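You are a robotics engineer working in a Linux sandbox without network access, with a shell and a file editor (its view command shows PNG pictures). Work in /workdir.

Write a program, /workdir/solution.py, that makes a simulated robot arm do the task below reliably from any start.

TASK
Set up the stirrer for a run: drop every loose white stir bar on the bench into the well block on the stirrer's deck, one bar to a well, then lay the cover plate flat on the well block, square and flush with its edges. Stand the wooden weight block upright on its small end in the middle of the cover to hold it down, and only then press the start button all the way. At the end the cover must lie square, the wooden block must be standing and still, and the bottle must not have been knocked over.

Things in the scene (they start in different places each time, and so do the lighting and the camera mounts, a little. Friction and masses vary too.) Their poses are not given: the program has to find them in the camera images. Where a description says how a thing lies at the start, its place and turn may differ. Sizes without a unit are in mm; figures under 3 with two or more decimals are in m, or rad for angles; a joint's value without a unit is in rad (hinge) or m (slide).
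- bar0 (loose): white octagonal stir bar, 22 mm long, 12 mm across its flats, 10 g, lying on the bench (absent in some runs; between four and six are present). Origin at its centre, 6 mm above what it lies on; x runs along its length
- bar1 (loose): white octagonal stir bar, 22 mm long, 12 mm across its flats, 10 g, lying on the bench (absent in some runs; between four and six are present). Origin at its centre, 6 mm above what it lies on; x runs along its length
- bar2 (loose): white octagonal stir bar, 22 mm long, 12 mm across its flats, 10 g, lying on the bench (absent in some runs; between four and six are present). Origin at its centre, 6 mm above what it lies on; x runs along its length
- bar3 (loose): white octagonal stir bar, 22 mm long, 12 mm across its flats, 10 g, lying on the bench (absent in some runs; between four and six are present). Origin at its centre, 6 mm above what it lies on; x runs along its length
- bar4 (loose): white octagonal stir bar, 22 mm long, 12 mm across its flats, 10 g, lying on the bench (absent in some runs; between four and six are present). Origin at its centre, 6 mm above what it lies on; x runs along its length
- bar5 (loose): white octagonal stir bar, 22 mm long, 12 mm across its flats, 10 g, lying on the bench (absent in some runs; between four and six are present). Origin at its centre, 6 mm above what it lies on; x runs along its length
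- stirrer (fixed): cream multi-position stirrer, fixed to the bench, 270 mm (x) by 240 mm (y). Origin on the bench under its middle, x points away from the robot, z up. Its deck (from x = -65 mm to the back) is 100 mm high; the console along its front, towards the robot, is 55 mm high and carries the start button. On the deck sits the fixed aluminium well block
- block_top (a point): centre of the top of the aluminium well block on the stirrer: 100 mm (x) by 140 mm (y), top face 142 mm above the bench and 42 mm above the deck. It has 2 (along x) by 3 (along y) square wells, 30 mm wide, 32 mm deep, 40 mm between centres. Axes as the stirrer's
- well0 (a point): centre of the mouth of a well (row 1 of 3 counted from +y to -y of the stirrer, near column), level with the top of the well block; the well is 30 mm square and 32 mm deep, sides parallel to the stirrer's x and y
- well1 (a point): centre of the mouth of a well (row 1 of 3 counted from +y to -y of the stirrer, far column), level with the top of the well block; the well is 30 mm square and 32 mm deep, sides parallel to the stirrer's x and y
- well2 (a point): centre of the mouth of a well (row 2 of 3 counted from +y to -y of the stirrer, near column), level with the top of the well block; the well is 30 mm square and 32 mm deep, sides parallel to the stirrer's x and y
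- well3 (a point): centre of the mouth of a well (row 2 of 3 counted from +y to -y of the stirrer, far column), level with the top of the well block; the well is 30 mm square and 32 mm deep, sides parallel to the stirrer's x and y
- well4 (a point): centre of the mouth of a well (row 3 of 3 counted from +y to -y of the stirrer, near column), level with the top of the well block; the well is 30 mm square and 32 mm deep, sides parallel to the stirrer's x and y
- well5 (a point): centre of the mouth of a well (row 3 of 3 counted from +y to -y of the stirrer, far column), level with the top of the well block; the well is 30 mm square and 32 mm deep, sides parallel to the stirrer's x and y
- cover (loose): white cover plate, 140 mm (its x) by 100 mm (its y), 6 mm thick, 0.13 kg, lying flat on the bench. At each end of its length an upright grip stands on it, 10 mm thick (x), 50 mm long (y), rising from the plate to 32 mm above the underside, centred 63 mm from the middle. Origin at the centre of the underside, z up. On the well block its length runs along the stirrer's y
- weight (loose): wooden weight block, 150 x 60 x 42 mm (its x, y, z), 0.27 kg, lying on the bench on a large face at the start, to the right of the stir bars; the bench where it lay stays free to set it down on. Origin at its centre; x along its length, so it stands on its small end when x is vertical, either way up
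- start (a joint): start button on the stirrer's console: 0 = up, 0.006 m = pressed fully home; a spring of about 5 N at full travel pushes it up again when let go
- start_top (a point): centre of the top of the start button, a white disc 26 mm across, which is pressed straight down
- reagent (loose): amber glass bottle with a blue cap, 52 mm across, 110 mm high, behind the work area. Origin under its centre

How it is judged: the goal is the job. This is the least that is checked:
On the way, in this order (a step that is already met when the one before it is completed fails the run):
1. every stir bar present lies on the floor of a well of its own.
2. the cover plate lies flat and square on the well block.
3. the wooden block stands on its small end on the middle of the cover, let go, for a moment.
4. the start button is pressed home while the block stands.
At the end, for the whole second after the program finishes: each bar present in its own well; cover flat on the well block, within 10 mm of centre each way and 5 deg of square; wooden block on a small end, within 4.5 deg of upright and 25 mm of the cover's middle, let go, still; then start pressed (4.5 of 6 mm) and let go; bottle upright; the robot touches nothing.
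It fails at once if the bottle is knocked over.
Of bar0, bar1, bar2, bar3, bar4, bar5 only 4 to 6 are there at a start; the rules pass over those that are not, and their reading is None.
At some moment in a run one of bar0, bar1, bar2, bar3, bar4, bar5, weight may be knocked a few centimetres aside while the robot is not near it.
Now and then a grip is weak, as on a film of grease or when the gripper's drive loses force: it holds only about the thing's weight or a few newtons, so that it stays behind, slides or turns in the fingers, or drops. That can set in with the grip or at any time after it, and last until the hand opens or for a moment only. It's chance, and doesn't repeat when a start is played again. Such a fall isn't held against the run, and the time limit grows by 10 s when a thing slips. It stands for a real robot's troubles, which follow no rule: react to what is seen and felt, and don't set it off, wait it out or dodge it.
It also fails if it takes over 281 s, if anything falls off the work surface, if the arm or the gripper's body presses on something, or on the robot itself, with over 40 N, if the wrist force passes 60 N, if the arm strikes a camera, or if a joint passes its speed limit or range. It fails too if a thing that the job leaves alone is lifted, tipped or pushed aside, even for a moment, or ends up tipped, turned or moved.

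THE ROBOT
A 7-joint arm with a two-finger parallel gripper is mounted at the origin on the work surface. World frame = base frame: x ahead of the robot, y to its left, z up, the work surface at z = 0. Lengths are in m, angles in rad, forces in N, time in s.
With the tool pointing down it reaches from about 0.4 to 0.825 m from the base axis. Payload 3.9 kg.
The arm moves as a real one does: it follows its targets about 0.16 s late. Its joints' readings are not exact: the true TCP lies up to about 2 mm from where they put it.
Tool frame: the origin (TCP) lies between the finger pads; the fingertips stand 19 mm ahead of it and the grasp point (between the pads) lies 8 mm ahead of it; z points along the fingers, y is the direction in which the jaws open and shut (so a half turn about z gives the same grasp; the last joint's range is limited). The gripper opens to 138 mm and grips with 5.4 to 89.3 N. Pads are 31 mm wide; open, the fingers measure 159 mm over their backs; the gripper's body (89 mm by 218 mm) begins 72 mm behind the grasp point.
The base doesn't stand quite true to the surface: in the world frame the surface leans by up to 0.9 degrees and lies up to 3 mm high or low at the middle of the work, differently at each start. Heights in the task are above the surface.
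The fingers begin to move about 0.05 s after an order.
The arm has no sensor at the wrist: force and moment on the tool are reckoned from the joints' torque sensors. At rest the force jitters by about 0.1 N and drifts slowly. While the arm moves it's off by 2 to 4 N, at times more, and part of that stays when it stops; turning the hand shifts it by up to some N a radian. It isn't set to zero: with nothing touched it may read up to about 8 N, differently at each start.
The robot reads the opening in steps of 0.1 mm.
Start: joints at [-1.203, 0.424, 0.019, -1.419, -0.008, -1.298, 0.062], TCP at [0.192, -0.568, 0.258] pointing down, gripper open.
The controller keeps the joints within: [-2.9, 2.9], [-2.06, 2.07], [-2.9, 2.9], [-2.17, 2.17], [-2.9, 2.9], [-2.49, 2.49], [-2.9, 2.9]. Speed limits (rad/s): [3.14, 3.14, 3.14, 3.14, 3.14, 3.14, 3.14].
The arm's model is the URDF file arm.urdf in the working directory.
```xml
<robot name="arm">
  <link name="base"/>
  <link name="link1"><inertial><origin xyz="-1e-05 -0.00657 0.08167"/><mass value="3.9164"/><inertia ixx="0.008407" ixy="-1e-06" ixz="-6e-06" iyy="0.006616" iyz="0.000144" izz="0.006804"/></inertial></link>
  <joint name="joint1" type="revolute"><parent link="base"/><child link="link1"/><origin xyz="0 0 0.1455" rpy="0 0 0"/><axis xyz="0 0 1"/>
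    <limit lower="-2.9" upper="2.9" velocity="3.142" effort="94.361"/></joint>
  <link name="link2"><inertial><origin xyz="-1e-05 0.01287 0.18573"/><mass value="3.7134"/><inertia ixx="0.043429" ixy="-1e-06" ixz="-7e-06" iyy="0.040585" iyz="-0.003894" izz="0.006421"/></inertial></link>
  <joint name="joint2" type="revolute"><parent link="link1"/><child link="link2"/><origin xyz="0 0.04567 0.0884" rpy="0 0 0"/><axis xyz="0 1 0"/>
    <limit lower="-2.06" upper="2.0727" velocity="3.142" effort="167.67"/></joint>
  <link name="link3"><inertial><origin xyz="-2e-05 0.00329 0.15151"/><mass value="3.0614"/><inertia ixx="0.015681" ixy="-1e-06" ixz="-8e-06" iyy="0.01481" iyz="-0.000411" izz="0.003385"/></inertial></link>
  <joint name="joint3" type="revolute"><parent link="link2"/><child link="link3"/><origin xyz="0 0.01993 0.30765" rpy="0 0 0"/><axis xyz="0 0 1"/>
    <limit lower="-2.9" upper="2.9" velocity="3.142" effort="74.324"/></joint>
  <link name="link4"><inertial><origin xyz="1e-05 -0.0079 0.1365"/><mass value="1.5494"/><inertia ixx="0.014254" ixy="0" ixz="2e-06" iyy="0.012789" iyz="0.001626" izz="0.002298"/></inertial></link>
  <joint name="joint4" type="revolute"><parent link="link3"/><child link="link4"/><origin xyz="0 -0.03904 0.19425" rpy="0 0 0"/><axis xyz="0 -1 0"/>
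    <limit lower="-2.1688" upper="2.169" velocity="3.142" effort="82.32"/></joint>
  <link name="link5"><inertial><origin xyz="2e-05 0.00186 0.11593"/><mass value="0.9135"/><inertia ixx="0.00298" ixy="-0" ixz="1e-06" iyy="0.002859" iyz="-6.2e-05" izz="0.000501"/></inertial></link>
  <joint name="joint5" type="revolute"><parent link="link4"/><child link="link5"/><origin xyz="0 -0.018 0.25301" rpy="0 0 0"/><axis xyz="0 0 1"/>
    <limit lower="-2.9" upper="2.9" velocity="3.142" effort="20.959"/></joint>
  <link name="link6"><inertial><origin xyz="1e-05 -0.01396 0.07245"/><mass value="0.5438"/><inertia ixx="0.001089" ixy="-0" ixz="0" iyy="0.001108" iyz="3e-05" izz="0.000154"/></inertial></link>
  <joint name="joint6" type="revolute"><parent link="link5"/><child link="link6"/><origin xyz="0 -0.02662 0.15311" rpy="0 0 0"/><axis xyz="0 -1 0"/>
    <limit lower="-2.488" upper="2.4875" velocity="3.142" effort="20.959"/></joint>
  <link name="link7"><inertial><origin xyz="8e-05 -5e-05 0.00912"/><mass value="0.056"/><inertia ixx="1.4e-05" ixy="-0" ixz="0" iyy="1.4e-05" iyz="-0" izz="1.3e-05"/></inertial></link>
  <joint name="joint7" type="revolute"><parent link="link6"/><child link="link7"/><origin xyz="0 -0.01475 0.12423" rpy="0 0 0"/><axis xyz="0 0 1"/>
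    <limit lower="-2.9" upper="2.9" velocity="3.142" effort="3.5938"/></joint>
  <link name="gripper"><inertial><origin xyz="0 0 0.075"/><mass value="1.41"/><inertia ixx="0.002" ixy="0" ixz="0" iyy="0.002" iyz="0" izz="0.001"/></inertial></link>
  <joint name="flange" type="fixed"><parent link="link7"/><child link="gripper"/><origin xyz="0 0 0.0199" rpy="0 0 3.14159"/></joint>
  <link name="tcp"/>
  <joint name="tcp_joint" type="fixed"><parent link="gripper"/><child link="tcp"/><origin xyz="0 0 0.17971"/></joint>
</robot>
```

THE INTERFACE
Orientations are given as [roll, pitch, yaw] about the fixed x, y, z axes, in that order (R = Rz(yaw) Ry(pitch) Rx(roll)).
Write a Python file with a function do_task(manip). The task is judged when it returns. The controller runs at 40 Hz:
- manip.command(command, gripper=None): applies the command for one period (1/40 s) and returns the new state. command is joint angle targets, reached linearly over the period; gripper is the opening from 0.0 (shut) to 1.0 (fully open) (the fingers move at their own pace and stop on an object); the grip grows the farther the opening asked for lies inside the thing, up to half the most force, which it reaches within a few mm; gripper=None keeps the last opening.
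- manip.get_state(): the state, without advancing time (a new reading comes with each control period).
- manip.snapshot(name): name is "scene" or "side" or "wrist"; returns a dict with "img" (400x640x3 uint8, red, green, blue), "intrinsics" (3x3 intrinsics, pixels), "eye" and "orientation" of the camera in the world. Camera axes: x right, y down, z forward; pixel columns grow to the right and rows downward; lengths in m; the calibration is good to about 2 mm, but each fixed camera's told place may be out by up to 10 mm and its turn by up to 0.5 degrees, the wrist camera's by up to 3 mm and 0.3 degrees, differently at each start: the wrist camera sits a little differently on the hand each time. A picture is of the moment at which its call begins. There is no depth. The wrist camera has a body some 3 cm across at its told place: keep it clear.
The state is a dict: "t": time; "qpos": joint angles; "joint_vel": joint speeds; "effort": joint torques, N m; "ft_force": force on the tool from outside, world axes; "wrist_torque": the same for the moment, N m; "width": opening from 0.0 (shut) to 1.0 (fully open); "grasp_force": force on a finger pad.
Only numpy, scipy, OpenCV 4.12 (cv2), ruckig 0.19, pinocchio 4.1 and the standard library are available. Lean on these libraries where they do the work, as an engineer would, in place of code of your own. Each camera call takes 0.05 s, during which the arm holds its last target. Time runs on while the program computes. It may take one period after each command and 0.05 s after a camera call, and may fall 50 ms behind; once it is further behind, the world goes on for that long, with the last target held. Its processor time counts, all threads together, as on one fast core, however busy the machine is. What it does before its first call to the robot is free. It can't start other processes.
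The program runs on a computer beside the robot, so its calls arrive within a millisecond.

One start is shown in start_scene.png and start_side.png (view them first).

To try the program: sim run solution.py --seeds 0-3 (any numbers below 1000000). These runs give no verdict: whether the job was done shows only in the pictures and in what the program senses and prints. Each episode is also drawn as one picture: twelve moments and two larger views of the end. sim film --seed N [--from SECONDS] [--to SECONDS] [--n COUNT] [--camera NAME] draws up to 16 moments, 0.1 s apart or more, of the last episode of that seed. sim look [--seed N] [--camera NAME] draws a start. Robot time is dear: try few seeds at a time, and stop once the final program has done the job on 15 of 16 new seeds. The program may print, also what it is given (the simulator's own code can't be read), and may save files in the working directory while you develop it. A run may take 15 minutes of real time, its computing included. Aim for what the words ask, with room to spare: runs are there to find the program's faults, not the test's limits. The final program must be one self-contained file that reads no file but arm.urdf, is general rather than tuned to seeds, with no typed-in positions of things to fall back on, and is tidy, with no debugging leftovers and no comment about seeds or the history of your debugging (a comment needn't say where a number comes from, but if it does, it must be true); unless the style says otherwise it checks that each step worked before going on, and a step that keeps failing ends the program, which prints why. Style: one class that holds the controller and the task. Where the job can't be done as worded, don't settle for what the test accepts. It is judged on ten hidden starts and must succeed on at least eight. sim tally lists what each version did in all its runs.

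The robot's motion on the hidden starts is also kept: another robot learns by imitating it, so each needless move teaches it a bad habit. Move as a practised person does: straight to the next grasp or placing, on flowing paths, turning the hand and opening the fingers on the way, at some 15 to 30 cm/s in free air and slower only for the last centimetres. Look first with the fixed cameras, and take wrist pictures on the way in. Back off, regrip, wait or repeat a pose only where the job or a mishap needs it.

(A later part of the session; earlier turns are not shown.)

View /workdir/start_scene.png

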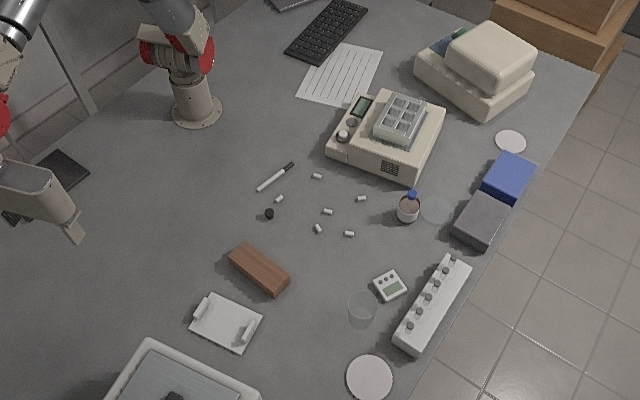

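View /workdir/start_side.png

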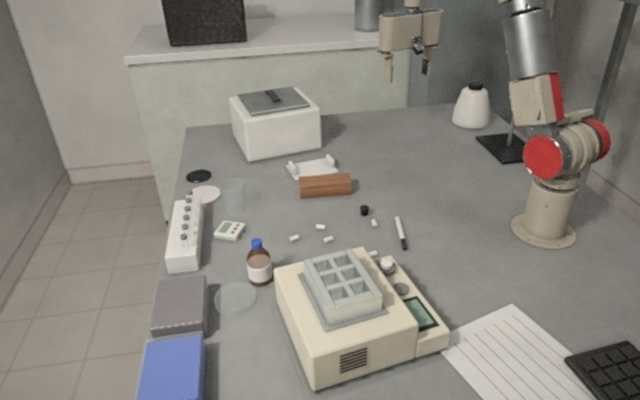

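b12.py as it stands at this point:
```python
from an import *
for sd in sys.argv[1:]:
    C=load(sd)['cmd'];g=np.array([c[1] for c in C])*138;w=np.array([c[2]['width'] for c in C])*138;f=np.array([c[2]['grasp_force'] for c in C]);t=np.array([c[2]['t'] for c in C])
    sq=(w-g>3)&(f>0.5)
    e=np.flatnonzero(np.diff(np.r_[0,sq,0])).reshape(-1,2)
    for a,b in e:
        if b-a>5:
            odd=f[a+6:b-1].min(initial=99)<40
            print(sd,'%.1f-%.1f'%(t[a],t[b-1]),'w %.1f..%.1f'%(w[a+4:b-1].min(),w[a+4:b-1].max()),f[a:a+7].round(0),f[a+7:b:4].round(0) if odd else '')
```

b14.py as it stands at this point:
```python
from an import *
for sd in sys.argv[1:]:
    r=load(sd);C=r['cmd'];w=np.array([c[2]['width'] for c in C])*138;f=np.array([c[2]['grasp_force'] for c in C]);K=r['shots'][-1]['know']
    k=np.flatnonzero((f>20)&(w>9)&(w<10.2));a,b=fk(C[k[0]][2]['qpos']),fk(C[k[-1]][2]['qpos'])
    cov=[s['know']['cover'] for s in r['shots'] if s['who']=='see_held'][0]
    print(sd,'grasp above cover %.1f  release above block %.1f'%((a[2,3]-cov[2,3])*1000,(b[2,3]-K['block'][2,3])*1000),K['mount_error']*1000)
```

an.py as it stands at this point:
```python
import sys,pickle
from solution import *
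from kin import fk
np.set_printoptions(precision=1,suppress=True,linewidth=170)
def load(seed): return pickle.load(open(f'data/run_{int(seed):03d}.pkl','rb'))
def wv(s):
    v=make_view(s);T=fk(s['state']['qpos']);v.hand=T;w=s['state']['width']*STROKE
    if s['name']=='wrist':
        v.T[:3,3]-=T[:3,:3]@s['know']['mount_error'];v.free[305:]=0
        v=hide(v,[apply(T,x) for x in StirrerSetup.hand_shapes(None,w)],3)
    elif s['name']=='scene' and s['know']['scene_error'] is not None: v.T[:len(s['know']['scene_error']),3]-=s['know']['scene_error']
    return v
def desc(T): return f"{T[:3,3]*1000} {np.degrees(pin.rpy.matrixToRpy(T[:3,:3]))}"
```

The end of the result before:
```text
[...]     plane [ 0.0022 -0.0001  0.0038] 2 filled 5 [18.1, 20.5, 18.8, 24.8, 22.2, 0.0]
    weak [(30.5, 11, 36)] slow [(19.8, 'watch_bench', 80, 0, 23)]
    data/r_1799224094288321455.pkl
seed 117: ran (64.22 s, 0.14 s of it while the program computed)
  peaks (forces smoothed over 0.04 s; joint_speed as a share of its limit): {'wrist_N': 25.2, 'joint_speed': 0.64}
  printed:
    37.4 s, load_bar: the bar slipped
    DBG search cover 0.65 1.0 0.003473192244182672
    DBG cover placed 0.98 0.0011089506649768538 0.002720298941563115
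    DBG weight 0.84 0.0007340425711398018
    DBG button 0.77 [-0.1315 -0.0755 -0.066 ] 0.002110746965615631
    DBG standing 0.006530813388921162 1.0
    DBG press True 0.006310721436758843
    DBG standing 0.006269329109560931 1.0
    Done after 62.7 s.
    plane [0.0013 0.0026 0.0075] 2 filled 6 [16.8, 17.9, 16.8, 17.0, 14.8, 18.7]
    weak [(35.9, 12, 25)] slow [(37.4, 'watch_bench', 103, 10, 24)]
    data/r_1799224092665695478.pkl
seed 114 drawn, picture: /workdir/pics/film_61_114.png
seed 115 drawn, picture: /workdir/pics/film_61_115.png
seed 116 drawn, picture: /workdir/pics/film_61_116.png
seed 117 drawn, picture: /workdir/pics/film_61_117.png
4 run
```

```bash
cd /workdir && export OPENBLAS_NUM_THREADS=1; python b12.py 113 114 115 | awk 'NF>14'; python b14.py 114 115 116 117; cat > b26.py <<'E'
from an import *
np.set_printoptions(precision=2)
for sd in sys.argv[1:]:
    r=load(sd);C=r['cmd'];V=np.array([c[2]['joint_vel'] for c in C]);t=np.array([c[2]['t'] for c in C]);Q=np.array([c[0] for c in C])
    k,j=np.unravel_index(np.abs(V).argmax(),V.shape);s=min(r['shots'],key=lambda s:abs(s['state']['t']-t[k]))
    print(sd,'joint',j,'t %.2f'%t[k],s['who'],'%.2f'%s['state']['t'],'\n  v',V[k-12:k+5,j],'\n  cmd',np.diff(Q[k-13:k+5,j])*40,'\n  dt',np.diff(t[k-13:k+5]))
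E
python b26.py 116 117 113
```

```text
113 34.5-35.0 w 11.5..20.1 [ 7.  6.  8.  6.  7.  5. 46.] [45. 46. 23.  4.]
113 42.4-43.8 w 9.8..10.0 [45. 45. 45. 45. 45. 45. 45.] [19.  8.  8.  8.  8.  8.  8.  8.  8.  8.  8.  8.]
114 39.5-43.1 w 9.8..10.0 [45. 45. 45. 45. 45. 45. 45.] [45. 45. 45. 45. 45. 45. 45. 45. 45. 45. 45. 45. 45. 45. 45. 45. 45. 45. 45. 10. 45. 45. 45. 45. 45. 45. 45. 45. 45. 45. 45. 45. 45. 45.]
115 30.3-34.0 w 11.5..12.0 [45. 45. 45. 45. 45. 45. 45.] [45.  5.  4.  4.  4.  4.  4.  4.  4.  4.  4.  4.  4.  4.  4.  4.  4.  4.  4.  4.  4.  4.  4.  4.  4.  4.  4.  4.  4.  4.  4.  4.  4.  4.  4.]
115 38.6-39.8 w 9.8..10.1 [45. 45. 45. 45. 45. 45. 45.] [19.  5.  5.  5.  5.  5.  5.  5.  5.  5.  5.  5.]
115 43.2-47.2 w 9.8..10.0 [45. 45. 45. 45. 45. 45. 45.] [45. 45. 45. 45. 45. 45. 45. 45. 45. 45. 45. 45. 45. 45. 45. 45. 45. 45. 45. 45. 45. 45. 45. 45. 45. 45. 45. 45. 45. 45. 45. 12. 45. 45. 45. 45. 45. 45.]
114 grasp above cover 30.3  release above block 35.1 [-0.3  0.3  2.1]
115 grasp above cover 30.2  release above block 33.4 [1.9 0.  3.9]
116 grasp above cover 28.5  release above block 29.7 [ 3.  -1.4  1.4]
117 grasp above cover 30.2  release above block 30.3 [1.6 0.4 3.5]
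116 joint 6 t 12.09 drop_bar 12.24 
  v [1.69 1.82 1.93 2.04 2.17 2.27 2.37 2.45 2.51 2.56 2.56 2.27 2.67 2.65 2.59 2.62 2.56] 
  cmd [2.39 2.51 2.6  2.6  2.6  2.6  2.6  2.6  2.6  2.6  2.6  2.6  2.6  2.6  2.6  2.6  2.6 ] 
  dt [0.03 0.03 0.02 0.03 0.03 0.03 0.03 0.02 0.03 0.03 0.03 0.03 0.02 0.03 0.03 0.03 0.03]
117 joint 6 t 8.82 fetch_bar 9.40 
  v [-1.85 -1.88 -1.9  -1.92 -1.94 -1.95 -1.97 -1.99 -1.95 -1.97 -1.99 -1.98 -2.   -1.99 -2.   -1.99 -1.98] 
  cmd [-1.94 -1.96 -1.97 -1.98 -1.99 -2.   -2.01 -2.01 -2.01 -2.01 -2.   -2.   -1.99 -1.98 -1.94 -1.9  -1.83] 
  dt [0.03 0.03 0.02 0.03 0.03 0.03 0.03 0.02 0.03 0.03 0.03 0.03 0.02 0.03 0.03 0.03 0.03]
113 joint 6 t 12.01 drop_bar 11.76 
  v [1.94 1.96 2.   2.04 2.04 1.8  1.49 1.55 1.68 1.76 1.94 2.06 2.22 2.21 2.13 2.04 1.92] 
  cmd [2.07 2.09 2.09 2.09 2.6  2.6  2.6  2.6  2.6  2.6  2.26 1.72 1.62 1.51 1.4  1.28 1.16] 
  dt [0.03 0.02 0.03 0.03 0.03 0.07 0.03 0.03 0.03 0.02 0.03 0.03 0.03 0.03 0.02 0.03 0.03]
```

```bash
cd /workdir && export OPENBLAS_NUM_THREADS=1; python - <<'E'
from an import *
np.set_printoptions(precision=2)
for c in load(116)['cmd'][::4]:
    if 10.6<c[2]['t']<13.2: print('%.1f'%c[2]['t'],c[0],c[3],(fk(c[0])[:3,3]-c[3][:3])*1000)
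E
sed -n '/def route/,/def settle/p' tail.py
```

```text
10.7 [-0.17  0.55  0.03 -2.05  1.39 -0.42 -2.07] [ 0.59  0.05  0.03  0.64 -0.62] [-0. -0. -0.]
10.8 [-0.17  0.55  0.03 -2.05  1.39 -0.42 -2.06] [ 0.59  0.05  0.03  0.64 -0.62] [-0.  0. -0.]
10.9 [-0.17  0.55  0.03 -2.05  1.38 -0.42 -2.05] [ 0.59  0.05  0.03  0.64 -0.62] [-0.  0. -0.]
11.0 [-0.17  0.53  0.03 -2.04  1.35 -0.42 -2.02] [ 0.59  0.05  0.04  0.64 -0.62] [-0.  0.  0.]
11.1 [-0.16  0.51  0.03 -2.04  1.29 -0.43 -1.95] [ 0.59  0.05  0.05  0.64 -0.62] [0. 0. 0.]
11.2 [-0.15  0.48  0.03 -2.03  1.21 -0.43 -1.85] [ 0.59  0.05  0.07  0.64 -0.62] [0. 0. 0.]
11.3 [-0.15  0.44  0.03 -2.03  1.14 -0.45 -1.76] [ 0.59  0.05  0.08  0.64 -0.62] [0. 0. 0.]
11.4 [-0.14  0.41  0.03 -2.02  1.07 -0.46 -1.68] [ 0.59  0.05  0.1   0.64 -0.62] [0. 0. 0.]
11.5 [-0.12  0.37  0.03 -2.02  1.   -0.46 -1.58] [ 0.59  0.05  0.12  0.63 -0.62] [-0. -0. -0.]
11.6 [-0.08  0.34  0.03 -2.02  0.94 -0.45 -1.47] [ 0.58  0.07  0.13  0.61 -0.62] [-0. -0. -0.]
11.7 [-0.03  0.3   0.03 -2.03  0.86 -0.42 -1.31] [ 0.58  0.08  0.15  0.58 -0.62] [ 0. -0. -0.]
11.8 [ 0.05  0.26  0.03 -2.04  0.75 -0.38 -1.11] [ 0.58  0.1   0.17  0.54 -0.62] [ 0. -0. -0.]
11.9 [ 0.14  0.23  0.03 -2.05  0.6  -0.33 -0.85] [ 0.57  0.13  0.18  0.49 -0.62] [ 0.04 -0.27 -0.12]
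12.0 [ 0.22  0.21  0.03 -2.06  0.43 -0.28 -0.59] [ 0.57  0.15  0.19  0.45 -0.62] [ 0.44 -3.36 -0.73]
12.1 [ 0.28  0.21  0.03 -2.08  0.25 -0.25 -0.33] [ 0.57  0.18  0.19  0.4  -0.62] [  1.3  -10.39  -1.  ]
12.2 [ 0.33  0.21  0.03 -2.1   0.05 -0.22 -0.07] [ 0.56  0.2   0.19  0.36 -0.62] [  2.68 -21.18  -1.29]
12.3 [ 0.38  0.21  0.03 -2.11 -0.17 -0.21  0.19] [ 0.56  0.24  0.19  0.29 -0.62] [  7.14 -46.43  -1.25]
12.4 [ 0.42  0.22  0.03 -2.12 -0.38 -0.21  0.45] [ 0.55  0.26  0.19  0.24 -0.62] [  9.59 -55.23  -1.21]
12.5 [ 0.47  0.23  0.03 -2.12 -0.56 -0.24  0.71] [ 0.55  0.28  0.19  0.2  -0.62] [  8.42 -53.84  -2.96]
12.6 [ 0.54  0.25  0.03 -2.11 -0.72 -0.29  0.97] [ 0.55  0.29  0.19  0.17 -0.62] [  4.71 -40.15  -4.13]
12.7 [ 0.62  0.27  0.03 -2.09 -0.88 -0.35  1.23] [ 0.55  0.3   0.19  0.16 -0.62] [  1.51 -15.85  -2.13]
12.8 [ 0.67  0.29  0.03 -2.08 -0.96 -0.38  1.37] [ 0.55  0.3   0.18  0.15 -0.62] [ 0. -0.  0.]
12.9 [ 0.66  0.29  0.03 -2.08 -0.98 -0.37  1.4 ] [ 0.55  0.3   0.18  0.15 -0.62] [0. 0. 0.]
13.0 [ 0.66  0.3   0.03 -2.09 -1.   -0.37  1.41] [ 0.55  0.3   0.18  0.15 -0.62] [0. 0. 0.]
13.1 [ 0.66  0.3   0.03 -2.09 -1.02 -0.36  1.43] [ 0.55  0.3   0.18  0.15 -0.62] [0. 0. 0.]
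    def route(self, goal, obstacles, load=(), drop=0.07, last=0.012, speed=EASE):
        """Plan an arc to a pose, in which rising, crossing and sinking overlap as far as the obstacles allow.

        The hand arrives straight down from drop above the goal, and takes the last part at the given speed.
        """
        start, goal = self.path[-1], np.array(goal, float)
        across = (goal - start) * (1, 1, 0, 1, 1)
        span = np.linalg.norm(across * (1, 1, 0, 0.11, 0.11))
        bow = self.detour(start, goal, load) if load else np.zeros(5)
        pace = CRUISE / np.hypot(1, 2.5 * np.linalg.norm(bow) / max(span, 0.2))
        progress = self.profile(across, pace)
        points = np.vstack([self.hand_points(max(self.opening, self.width)), *load])
        knots = np.linspace(0, 1, int(span / 0.025) + 3)
        lowest = []
        for pose in start + curve(knots, across, bow):
            placed = apply(tool_frame(pose), points)
            beside, above = gaps(placed, obstacles[np.hypot(*(obstacles[:, :2] - pose[:2]).T) < 0.33])
            room = above[beside < 0.02].min(initial=placed[:, 2].min() - self.bench_z(pose))
            lowest.append(pose[2] + 0.018 - room)
        lowest = np.interp(progress, knots, lowest)
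        ticks = np.arange(len(progress))
        left, short = progress * span > 0.002, (1 - progress) * span > 0.002
        top = max(lowest[left & short].max(initial=start[2]), start[2], goal[2] + drop * (span > 0.004), goal[2] + last)
        risen = self.stroke((0, 0, top - start[2]), HOIST)
        rising = np.minimum.accumulate(self.path[::-1, 2])[::-1]
        wait = (np.searchsorted(rising, np.minimum(lowest, top) - 1e-4) - ticks)[left].max(initial=0)
        self.stroke(across, pace, wait, bow)
        fall = np.r_[0, 0, goal[2] + last - top, 0, 0]
        sinking = top + fall[2] * self.profile(fall, HOIST)
        allowed = np.searchsorted(-sinking, 1e-4 - np.clip(lowest, goal[2] + drop, top))
        begin = (ticks + wait - allowed)[short].max(initial=max(risen - 8, 0))
        end = self.stroke(fall, HOIST, begin)
        self.stroke((0, 0, -last), speed, max(begin, end - 7, wait + len(progress) - 12))

    def settle(self, tolerance=0.0013, alarm=bool):
    def route_to_bar(self, grasp, drop):
        self.opening = grasp.opening
        self.route(grasp.pose - (0, 0, grasp.feel, 0, 0), self.obstacles(bar=grasp.bar), drop=drop + grasp.feel,
                   last=0.004 + 1.6 * grasp.feel if grasp.feel else 0.01, speed=CREEP if grasp.feel else EASE)

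    def fetch_bar(self, grasp):
        self.route_to_bar(grasp, 0.065 if np.linalg.norm(grasp.pose[:2] - self.path[-1, :2]) > 0.1 else 0.1)
        if trouble := self.check_well():
            return trouble
        height = 0.15 if self.scene_error is None else 0.099
        for _ in range(4):
            self.play_to_view(apply(grasp.bar, BAR * 2), height)
            view = self.look("wrist")
            if grasp.bar[2, 3] > 0.03:
                self.update_strays(view)
            self.update_bars(view, close=True)
            self.see_bottle(view)
            bar = min(self.bars, key=lambda T: apart(T, grasp.bar))
            if bar is grasp.bar and bar[2, 3] < 0.03:
                self.forget(bar)
                gone = in_sight(hide(view, self.shapes(), 5), apply(bar, BAR * 2)) == 1
                spotted = self.spot_bar(view, bar[:3, 3], 0.22 if gone else 0.06)
                if gone and spotted is None:
                    self.phantoms.append(bar)
                    self.search_bar(bar[:3, 3])
                    return "the bar is not where it seemed to be"
                bar = bar if spotted is None else spotted
                self.bars.append(bar)
            hidden = bar is grasp.bar and height > 0.04
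            old, grasp = grasp, self.plan_bar_grasp(bar, like=grasp)
            if grasp is None or grasp.room < -0.004:
                self.halt()
                return "there is no room for the hand"
            change = grasp.pose - old.pose
            if np.linalg.norm(change * (1, 1, 0, 0.06, 0.06)) > (0.028 if height > 0.04 else 0.014):
                self.halt()
                self.route_to_bar(grasp, 0.1)
                height = 0.099
                continue
            self.opening = grasp.opening
            self.stroke(change, 0.12)
            if not hidden:
                break
            height = 0.04   # a finger hid the bar, which shows between the two on the way down
            self.play(alarm=lambda: self.path[0, 2] - self.path[-1, 2] < 0.06)
        if self.land(7) and not self.feel_floor(grasp, view):
            return "the hand met something on the way down"
        self.forget(bar)
        if not self.grip(0.009, 0.027):
            self.phantoms.append(bar)
            trouble = "the fingers missed the bar"
        elif not self.drop_bar(apply(np.linalg.inv(self.hand_frame()), grasp.centre) * (1, 0, 1), up_axis(bar) == 0):
            trouble = "the bar slipped"
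        else:
            return None
        place = self.hand_frame()[:3, 3]
        self.dropped = True
        self.halt()
        self.release(0.014)
        self.search_bar(place)
        return trouble

    def feel_floor(self, grasp, view):
        """Learn from where the fingers touched down, and ease off; False if the bar cannot be lying that high."""
        hand = self.hand_frame()
        floor = apply(hand, FINGER)[:, 2].min()
        rise = floor + 0.006 - grasp.centre[2]
        expected = abs(rise) < 0.004 + grasp.feel
        ray = grasp.centre - view.T[:3, 3]
        grasp.centre = grasp.centre + ray * rise / ray[2]
        if not expected:
            tips = apply(hand, box((0, self.width + 0.02, 0), (0, 0, TIP)))
            self.clutter += [np.r_[tip[:2], 0, 0, 0, 0.002, floor] for tip in tips]
            self.stroke((0, 0, 0.0025 if rise < 0.02 else 0.04), HOIST)
            self.settle()
            return rise < 0.02
        if floor < 0.03:
            self.note_height(len(self.heights), grasp.centre, floor, 0.0005)
        self.stroke((0, 0, 0.0015), CREEP)
        return True

    def drop_bar(self, inside, on_end):
        """Carry the bar, held at the given place in the tool frame, to a free well and let it go."""
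        well = self.free_well()
        start = self.path[-1]
        tilt = start[4] - np.copysign(0.7, start[4]) * on_end   # a bar taken on end is leant over, to fall flat

        def goal():
            place = apply(self.block, WELLS[well])
            for turn in sorted((0, np.pi / 2, -np.pi / 2), key=lambda turn: abs(turn - start[3]) + (turn < 0) * np.pi):
                pose = np.array([0, 0, 0, yaw_of(self.block) + turn, tilt])
                T = tool_frame(pose)
                pose[:3] = place - apply(T, inside)
                pose[2] = place[2] + 0.003 - apply(T, FINGER)[:, 2].min()
                if self.reachable(pose):
                    return pose
            raise RuntimeError("the well is out of reach")

        def lost():
            return self.width < 0.008

        self.route(goal(), self.obstacles(), drop=0.012, last=0.006)
        if not self.play_to_view(apply(self.block, WELLS), 0.017, lost):
            return False
        view = self.look("wrist", [BAR * 1.5 + inside])
        self.see_block(view)
        if "block" not in self.heights:
            self.settle(0.002, lost)
            self.see_block(self.look("wrist", [BAR * 1.5 + inside]))
        self.stroke(goal() - self.path[-1], EASE)
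        self.tick()
        self.see_wells(view)
        self.land(7, lost)
        if lost():
            return False
        self.release(0.012)
        self.filled[well], self.sightings[well], self.unchecked_well = True, [], well
        self.stroke((0, 0, 0.016), HOIST)
        self.watch_bench()
        return True

    def check_well(self):
        """On the way from a well, see that the bar lies in it; the same picture shows what the bottle hid."""
        well, self.unchecked_well = self.unchecked_well, None
        if well is None:
            return None
        self.play_to_view(apply(self.block, WELLS[well] + shell(box((0.024, 0.024, 0)), 0.008)), 0.1, within=0.05)
        view = self.look("wrist")
        self.update_bars(view, close=True)
        self.tick()
        if self.see_wells(view)[well] < FULL_WELL:
            known = len(self.bars)
            self.update_strays(view)
            if len(self.bars) > known:
                self.halt()
                return "the bar missed its well"
        return None

    def search_bar(self, place):
        """Look for a bar that was lost at a place: on the bench there, on the stirrer and in the wells."""
        count = len(self.bars) + self.filled.sum()
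        self.newcomers = []
        yaw = self.path[0, 3]
        bench = [(np.r_[place[:2] - back * np.array([np.cos(yaw), np.sin(yaw)]), 0], yaw) for back in (0, 0.09)]
        stirrer = [(apply(self.block, (x, y, -0.03)), yaw_of(self.block)) for x, y in ((-0.02, -0.08), (-0.09, 0), (0.03, 0.07))]
        stops = stirrer + bench if apart(frame(place), self.block) < 0.17 else bench + stirrer[:2] * self.dropped
        for k, stop in enumerate(stops):
            self.hover(*stop)
            view = self.look("wrist")
            self.watch_bench()
            self.update_bars(view, close=True)
            self.see_block(view)
            self.update_strays(view)
            scores = np.where(self.filled, 0, np.nan_to_num(self.see_wells(view)))
            if len(self.bars) + self.filled.sum() > count:
                break
            if (bar := self.spot_bar(view, place, 0.3)) is not None:
                self.bars.append(bar)
                break
            if self.dropped and scores.max() > FULL_WELL * max(2 - k / 2, 1):
                self.filled[np.argmax(scores)] = True
                break
        else:
            print("A bar is nowhere to be seen; going on without it.")
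        self.newcomers = []

    # ------------------------------------------------------------ the cover and the weight

    def close_on(self, grasp):
        """Steer the approach to a corrected grasp and grip there; returns what went wrong, if anything."""
        self.opening = grasp.opening
        self.stroke(grasp.pose - self.path[-1], 0.12)
        if self.land(8) and self.path[0, 2] > grasp.pose[2] + 0.006:
            return "the hand met something on the way down"
        if not self.grip(grasp.thickness - 0.003, grasp.thickness + 0.003):
            self.release(0.02)
            return "the fingers did not close on it squarely"
        return None

    def lost(self):
        return abs(self.width - self.held_width) > 0.003

    def lift(self):
        """Start the planned carry; if the grip gives way in the first centimetres, put the thing back and let go."""
        start = self.path[0].copy()
        weak = 0
        while self.path[0, 2] < min(start[2] + 0.06, self.path[:, 2].max()):
            self.tick()
            weak = weak + 1 if self.state["grasp_force"] < WEAK_GRIP else 0
            if weak > 2 or self.lost():
                self.halt()
                if not self.lost():
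                    self.stroke((start - self.path[-1]) * (1, 1, 0, 1, 1), 0.12)
                    self.stroke((0, 0, start[2] - self.path[-1, 2]), EASE, len(self.path) // 2)
                    self.land(4, self.lost, 0.1)
                self.release(0.025)
                return False
        return True

    def see_held(self, image, parts, guesses, sigma, reaches):
        """A wrist picture in the tool frame, and the frame of the held thing in it, if one of the guesses leads to it."""
        view = self.look("wrist")
        view.T = np.linalg.inv(view.hand) @ view.T
        fits = []
        for guess in guesses:
            fits.append(fit_edges(view, getattr(view, image), outline(view, guess, parts, 6), guess, sigma, reaches))
            if fits[-1][1] > 0.65:
                break
        T, share = max(fits, key=lambda fit: fit[1])
        print("DBG held", len(fits), round(share, 2), (T[:3, 3] - guesses[0][:3, 3]).round(4), pin.log3(T[:3, :3] @ guesses[0][:3, :3].T).round(3))
        return view, T if share > 0.5 else None

    def set_down(self, zone=0.035):
        """Lower the held thing until it is felt to rest, and let go; False if it slipped out before."""
        if not self.lost() and not self.land(4.5, self.lost, zone) and not self.lost():
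            self.stroke((0, 0, -0.01), CREEP)
            self.land(4.5, self.lost)
        rests = not self.lost()
        if not rests:
            self.halt()
        self.release(0.022)
        return rests

    def over_block(self):
        """Look down on the well block from above the height of a standing weight."""
        self.hover(apply(self.block, (-0.02, 0, 0.05)), yaw_of(self.block))
        return self.look("wrist")

    def plan_cover_grasp(self, like=None):
        """By one of the cover's grips, preferring the one nearer the robot and the least turning."""
        grasps = []
        for end, side, height, opening in itertools.product((-1, 1), (-1, 1), (0.011, 0.016), (0.042, 0.028)):
            place = apply(self.cover, (end * GRIP_X, 0, height + TIP))
            bearing = bearing_of(place)
            yaw = bearing + wrap(yaw_of(self.cover) + side * np.pi / 2 - bearing)
            cost = 0.04 * np.hypot(*place[:2]) + 0.001 * abs(yaw - bearing) + 0.4 * height - 0.2 * opening
            if like is not None:
                cost += 0.1 * np.linalg.norm(np.r_[place, yaw, 0] - like.pose)
            grasps.append(SimpleNamespace(pose=np.r_[place, yaw, 0], opening=opening, thickness=0.01, cost=cost))
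        return self.choose(grasps, self.obstacles("cover"))

    def lay_cover(self):
        on_bench = self.cover[2, 3] < 0.02
        if on_bench:
            self.cover[2, 3] = self.bench_z(self.cover[:2, 3])
        grasp = self.plan_cover_grasp()
        if grasp is None:
            raise RuntimeError("the cover is out of reach")
        self.opening = grasp.opening
        again = np.linalg.norm(grasp.pose[:2] - self.path[-1, :2]) < 0.15
        if again:
            self.hover(self.cover[:3, 3], grasp.pose[3])
        self.route(grasp.pose, self.obstacles())
        if trouble := self.check_well():
            return trouble
        if on_bench and not again and self.free_well() is not None:
            self.play_to_view(apply(self.weight, WEIGHT * (1.3, 2.2, 0)), 0.14)
            self.update_bars(self.look("wrist"), close=True)
            if self.bars:
                self.halt()
                return "there is another bar"
        if self.filled.sum() < 4:
            raise RuntimeError(f"only {self.filled.sum()} bars were found")
        self.play_to_view(apply(self.cover, shell(COVER[0], 0.05)), 0.099)
        T = search_cover(self.look("wrist"), self.cover, 0.24, range(-6, 7, 3))
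        if T is None:
            self.locate_cover()
            return "the cover is not where it seemed to be"
        self.cover = T
        if trouble := self.close_on(self.plan_cover_grasp(like=grasp) or grasp):
            return trouble
        held = np.linalg.inv(self.hand_frame()) @ self.cover
        return self.carry_cover(frame((held[0, 3], GRIP_X * np.sign(held[1, 3]), held[2, 3]), np.pi / 2, 0, np.pi))

    def carry_cover(self, held):
        def goal():
            poses = [pose_of(self.block @ frame((0, 0, -0.004), side * np.pi / 2) @ np.linalg.inv(held)) for side in (-1, 1)]
            return min(poses, key=lambda pose: abs(pose[3] - yaw_of(self.block)))

        self.route(goal(), self.obstacles("cover"), [apply(held, shell(part, 0.025)) for part in COVER], 0.03, speed=CREEP)
        if not self.lift():
            return "the grip on the cover was weak"
        if self.play_to_view(apply(self.block, WELLS), 1, self.lost):
            T = self.see_held("grey", [(PLATE[0][0], 0)], [held], [0.005] + [1e-4] * 5, (14, 8, 4, 2, 2))[1]
            held = held if T is None else T
            self.stroke(goal() - self.path[-1], EASE)
        if not self.set_down():
            self.locate_cover()
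            return "the cover slipped"
        T = self.hand_frame() @ held
        self.cover = frame((*T[:2, 3], self.block[2, 3]), yaw_of(T))
        self.stroke((0, 0, 0.04), HOIST)
        self.play(LAG + 8)
        view = self.look("wrist")
        self.tick()
        T, share = fit_cover(view, self.cover)
        print("DBG cover placed", round(share, 2), apart(T, self.cover), wrap(yaw_of(T) - yaw_of(self.cover)))
        if share > 0.6 and self.flush(T):
            self.cover = T
        else:
            self.locate_cover()
        self.covered = self.flush(self.cover)
        return None if self.covered else "the cover does not lie flush"

    def flush(self, cover):
        local = np.linalg.inv(self.block) @ cover
        return np.abs(local[:3, 3]).max() < 0.0055 and abs(wrap(yaw_of(local) - np.pi / 2, np.pi)) < 0.05

    def locate_cover(self):
        """Find a cover that has gone astray: on the well block, or else on the bench."""
        view = self.over_block()
        bare = fit_resting(view, view.grey, MOUTHS, self.block, (2, 2))[1] > 0.7
        self.cover = None if bare else search_cover(view, self.block, 0.32, range(58, 123, 4))
        if self.cover is None:
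            self.cover = self.find_cover(hide(self.look("scene"), self.shapes(), 3), self.bench_patch())
        if self.cover is None:
            raise RuntimeError("the cover lies nowhere flat and in sight")

    def plan_weight_grasp(self, like=None):
        """From above: near its middle if it lies, by its top end if it stands."""
        T, up = self.weight, up_axis(self.weight)
        top = apply(T, WEIGHT)[:, 2].max()
        bearing = bearing_of(T[:2, 3])
        grasps = []
        for axis in (1, 2) if up == 0 else (0,):
            yaw = bearing + wrap(bearing_of(T[:2, axis]) - bearing, np.pi)
            thickness = WEIGHT_SIZE[3 - up - axis]
            places = (0,) if up == 0 else (-0.006, 0.002, -0.02, -0.035)
            for along, depth, gap in itertools.product(places, (0.032, 0.02), (0.03, 0.02, 0.012)):
                pose = np.r_[T[:2, 3] + along * np.array([np.cos(yaw), np.sin(yaw)]), top - depth + TIP, yaw, 0]
                cost = 0.12 * abs(along + 0.006) + 0.3 * (0.032 - depth) + 0.2 * (0.03 - gap)
                cost += 0.001 * abs(yaw - bearing) if like is None else 0.01 * abs(yaw - like.pose[3])
                grasps.append(SimpleNamespace(pose=pose, opening=thickness + gap, thickness=thickness, cost=cost))
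        return self.choose(grasps, self.obstacles("weight"), 0.008)

    def move_weight(self):
        """Grip the weight, to stand it on the cover or, if the cover must be laid again, to take it off."""
        self.watch_bench()
        height = RESTS[up_axis(self.weight)][1]
        if self.weight[2, 3] < height + 0.02:
            self.weight[2, 3] = self.bench_z(self.weight[:2, 3]) + height
        grasp = self.plan_weight_grasp()
        if grasp is None:
            raise RuntimeError("the weight is out of reach")
        self.opening = grasp.opening
        self.route(grasp.pose, self.obstacles(), drop=0.07 if apart(self.weight, self.hand_frame()) > 0.2 else 0.1)
        self.play_to_view(apply(self.weight, WEIGHT), 0.099)
        view = self.look("wrist")
        T, share = fit_resting(view, view.warm, [(WEIGHT, 1)], self.weight, (24, 16, 8, 4, 2, 2))
        print("DBG weight", round(share, 2), apart(T, self.weight))
        if share < 0.5:
            self.locate_weight()
            return "the weight is not where it seemed to be"
        self.weight = T
        grasp = self.plan_weight_grasp(like=grasp) or grasp
        if self.covered and T[2, 3] > BLOCK_HEIGHT:
            self.check_cover(view)
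        if trouble := self.close_on(grasp):
            return trouble
        centre = apply(np.linalg.inv(self.hand_frame()), T[:3, 3]) * (1, 0, 1)
        held = frame(centre, 0, -np.pi / 2 * (up_axis(T) == 0), np.pi / 2 * (grasp.thickness < 0.05))
        return self.stand_weight(held) if self.covered else self.put_weight_aside(held)

    def stand_weight(self, held):
        """Turn the weight upright on the way, with the hand swinging in from the open side, and set it on the cover."""
        self.scene_error = self.block_seen - self.block[:3, 3]   # from now on the scene camera is to be true here
        lying = up_axis(held) != 0
        turn = -np.pi / 2 if lying else np.pi / 2 * np.clip(np.round((self.path[-1, 3] - yaw_of(self.block)) / (np.pi / 2)), -1, 1)

        def goal():
            pose = np.array([0, 0, 0, yaw_of(self.block) + turn, np.pi / 2 - np.arctan2(held[2, 0], held[0, 0])])
            pose[:3] = apply(self.cover, (0, 0, 0.006 + 0.075 - 0.004)) - apply(tool_frame(pose), held[:3, 3])
            return pose

        def plan(slide):
            load = shell(box(WEIGHT_SIZE + (slide, 0, 0), (slide / 2, 0, 0)), 0.03)
            self.route(goal(), self.obstacles("weight"), [apply(held, load)], 0.025 + slide, 0.012 + slide, CREEP)

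        slide = 0.0
        plan(slide)
        if not self.lift():
            return "the grip on the weight was weak"
        for distance in (0.17, 0.05) if lying else ():
            self.play(alarm=lambda: self.lost() or np.linalg.norm(self.path[0, :2] - self.path[-1, :2]) < distance)
            if self.lost():
                break
            guesses = [frame(pitch=-sag) @ held for sag in (0, 0.25, 0.5, 0.75)]
            view, T = self.see_held("warm", [(WEIGHT, 1)], guesses, (0.003, 0.0005, 0.005, 0.002, 0.1, 0.002), (16, 8, 4, 2, 2))
            moved = T is not None and (abs(T[2, 3] - held[2, 3]) > 0.009 or T[:3, 0] @ held[:3, 0] < np.cos(0.04))
            held = T if moved else held
            face = held[:3, 3] - RESTS[up_axis(self.weight)][1] * np.cross(held[:3, 0], (0, 1, 0))
            beyond = project(view, face + 0.082 * held[:3, 0] + box((0, 0.024, 0)))
            slid = not slide and sample(wood_mask(view), beyond).all()
            print("DBG moved", moved, "slid", slid, beyond.round())
            if moved or slid:
                slide = max(slide, 0.06 * slid)   # how far it slid is out of sight, so the landing is felt for
                self.halt()
                plan(slide)
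        return self.set_weight_down(held, 0.035 + slide)

    def set_weight_down(self, held, zone):
        rests = self.set_down(zone)
        self.weight = self.hand_frame() @ held
        if not rests:
            self.locate_weight()
            return "the weight slipped"
        self.weighted, self.pressed = self.covered, False
        self.stroke(-(0.05 + 0.06 * np.sin(self.path[-1, 4])) * self.hand_frame()[:3, 2], HOIST)
        self.play(len(self.path) - 14)
        return None

    def put_weight_aside(self, held):
        pose = np.r_[0, 0, 0, wrap(yaw_of(self.spare), np.pi), 0]
        height = self.bench_z(self.spare[:2, 3]) + RESTS[up_axis(self.weight)][1] - 0.005
        pose[:3] = np.r_[self.spare[:2, 3], height] - apply(tool_frame(pose), held[:3, 3])
        self.route(pose, self.obstacles("weight"), [apply(held, shell(WEIGHT, 0.03))], 0.04, 0.015, CREEP)
        return self.set_weight_down(held, 0.035) if self.lift() else "the grip on the weight was weak"

    def locate_weight(self):
        """Find a weight that has gone astray, at the level on which the two fixed cameras agree best."""
        view = self.over_block()
        scene, side = hide(self.look("scene"), [apply(self.bottle, BOTTLE)], 3), self.look("side")
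        wood = cv2.blur(np.float32(wood_mask(side)), (15, 15))
        floors = self.block[2, 3] + np.array([0.006, 0.032, -0.042, -BLOCK_HEIGHT])
        options = [T for T in (self.find_weight(scene, floor) for floor in floors) if T is not None]
        if not options:
            raise RuntimeError("the weight is not to be seen")
        self.weight = max(options, key=lambda T: sample(wood, project(side, apply(T, WEIGHT * 0.6))).mean())
        if self.covered:
            self.check_cover(view)

    def check_cover(self, view):
        """See that the weight has not shifted the cover."""
        T = search_cover(hide(view, [apply(self.weight, WEIGHT * 1.1)], 4), self.cover, 0.26, range(-18, 19, 3))
        if T is not None:
            self.cover, self.covered = T, self.flush(T)

    def check_weight(self):
        """See with the scene camera that the weight stands on the middle of the cover."""
        view = hide(self.look("scene"), [apply(self.bottle, BOTTLE)], 3)
        self.tick()
        T = self.find_weight(view, self.cover[2, 3] + 0.006, RESTS[:1])
        print("DBG standing", None if T is None else apart(T, self.cover), in_sight(view, apply(self.weight, WEIGHT)))
        if T is not None and apart(T, self.cover) < 0.014:
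            return None
        self.halt()
        self.weighted = False
        if T is not None and apart(T, self.cover) < 0.07:
            self.weight = T
        else:
            self.locate_weight()
        return "the weight does not stand on the middle of the cover"

    # ------------------------------------------------------------ the button

    def find_button(self, view, step):
        """Score and frame of the white disc on the console."""
        console = self.block @ frame((STIRRER[0][:, 0].mean(), 0, BUTTON_HEIGHT - BLOCK_HEIGHT))
        return search_flat([view], BUTTON, (console, (0.06, 0.24)), [0], step)

    def press_start(self):
        def goal():
            return np.r_[self.button[:3, 3] + (0, 0, TIP - 0.013), yaw_of(self.block), 0]

        self.opening = 0.0
        self.route(goal(), self.obstacles(), last=0.019, speed=0.02)
        self.play_to_view(apply(self.button, ring(0.022)), 0.09)
        score, T = self.find_button(self.look("wrist"), 0.001)
        print("DBG button", round(score, 2), (np.linalg.inv(self.block) @ T)[:3, 3].round(4), apart(T, self.button))
        if score > 0.4:
            self.button = T
            self.stroke(goal() - self.path[-1], 0.15)
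        self.play(6)
        if trouble := self.check_weight():
            return trouble
        self.play(alarm=lambda: self.path[0, 2] - self.path[-1, 2] < 0.022)
        rest = np.mean(self.history, axis=0)[0]
        touched = []

        def home():
            if self.state["grasp_force"] > 0.3:
                touched.append(self.history[-1][1])
            return np.mean(self.history[-2:], axis=0)[0] - rest > 9

        self.pressed = not self.settle(alarm=home)
        self.path = self.path[:1].copy()
        self.path[0, 2] = self.history[-1][1] - 0.0003
        self.play(3)
        travel = max(touched, default=0) - self.history[-1][1]
        print("DBG press", self.pressed, travel)
        self.pressed &= travel > 0.0048
        self.stroke((0, 0, 0.045), HOIST)
        self.settle(0.003)
        return self.check_weight() if self.pressed else "the button did not go home"


def do_task(manip):
    try:
        StirrerSetup(manip).run()
    except RuntimeError as reason:
        print("Stopped:", reason)
```

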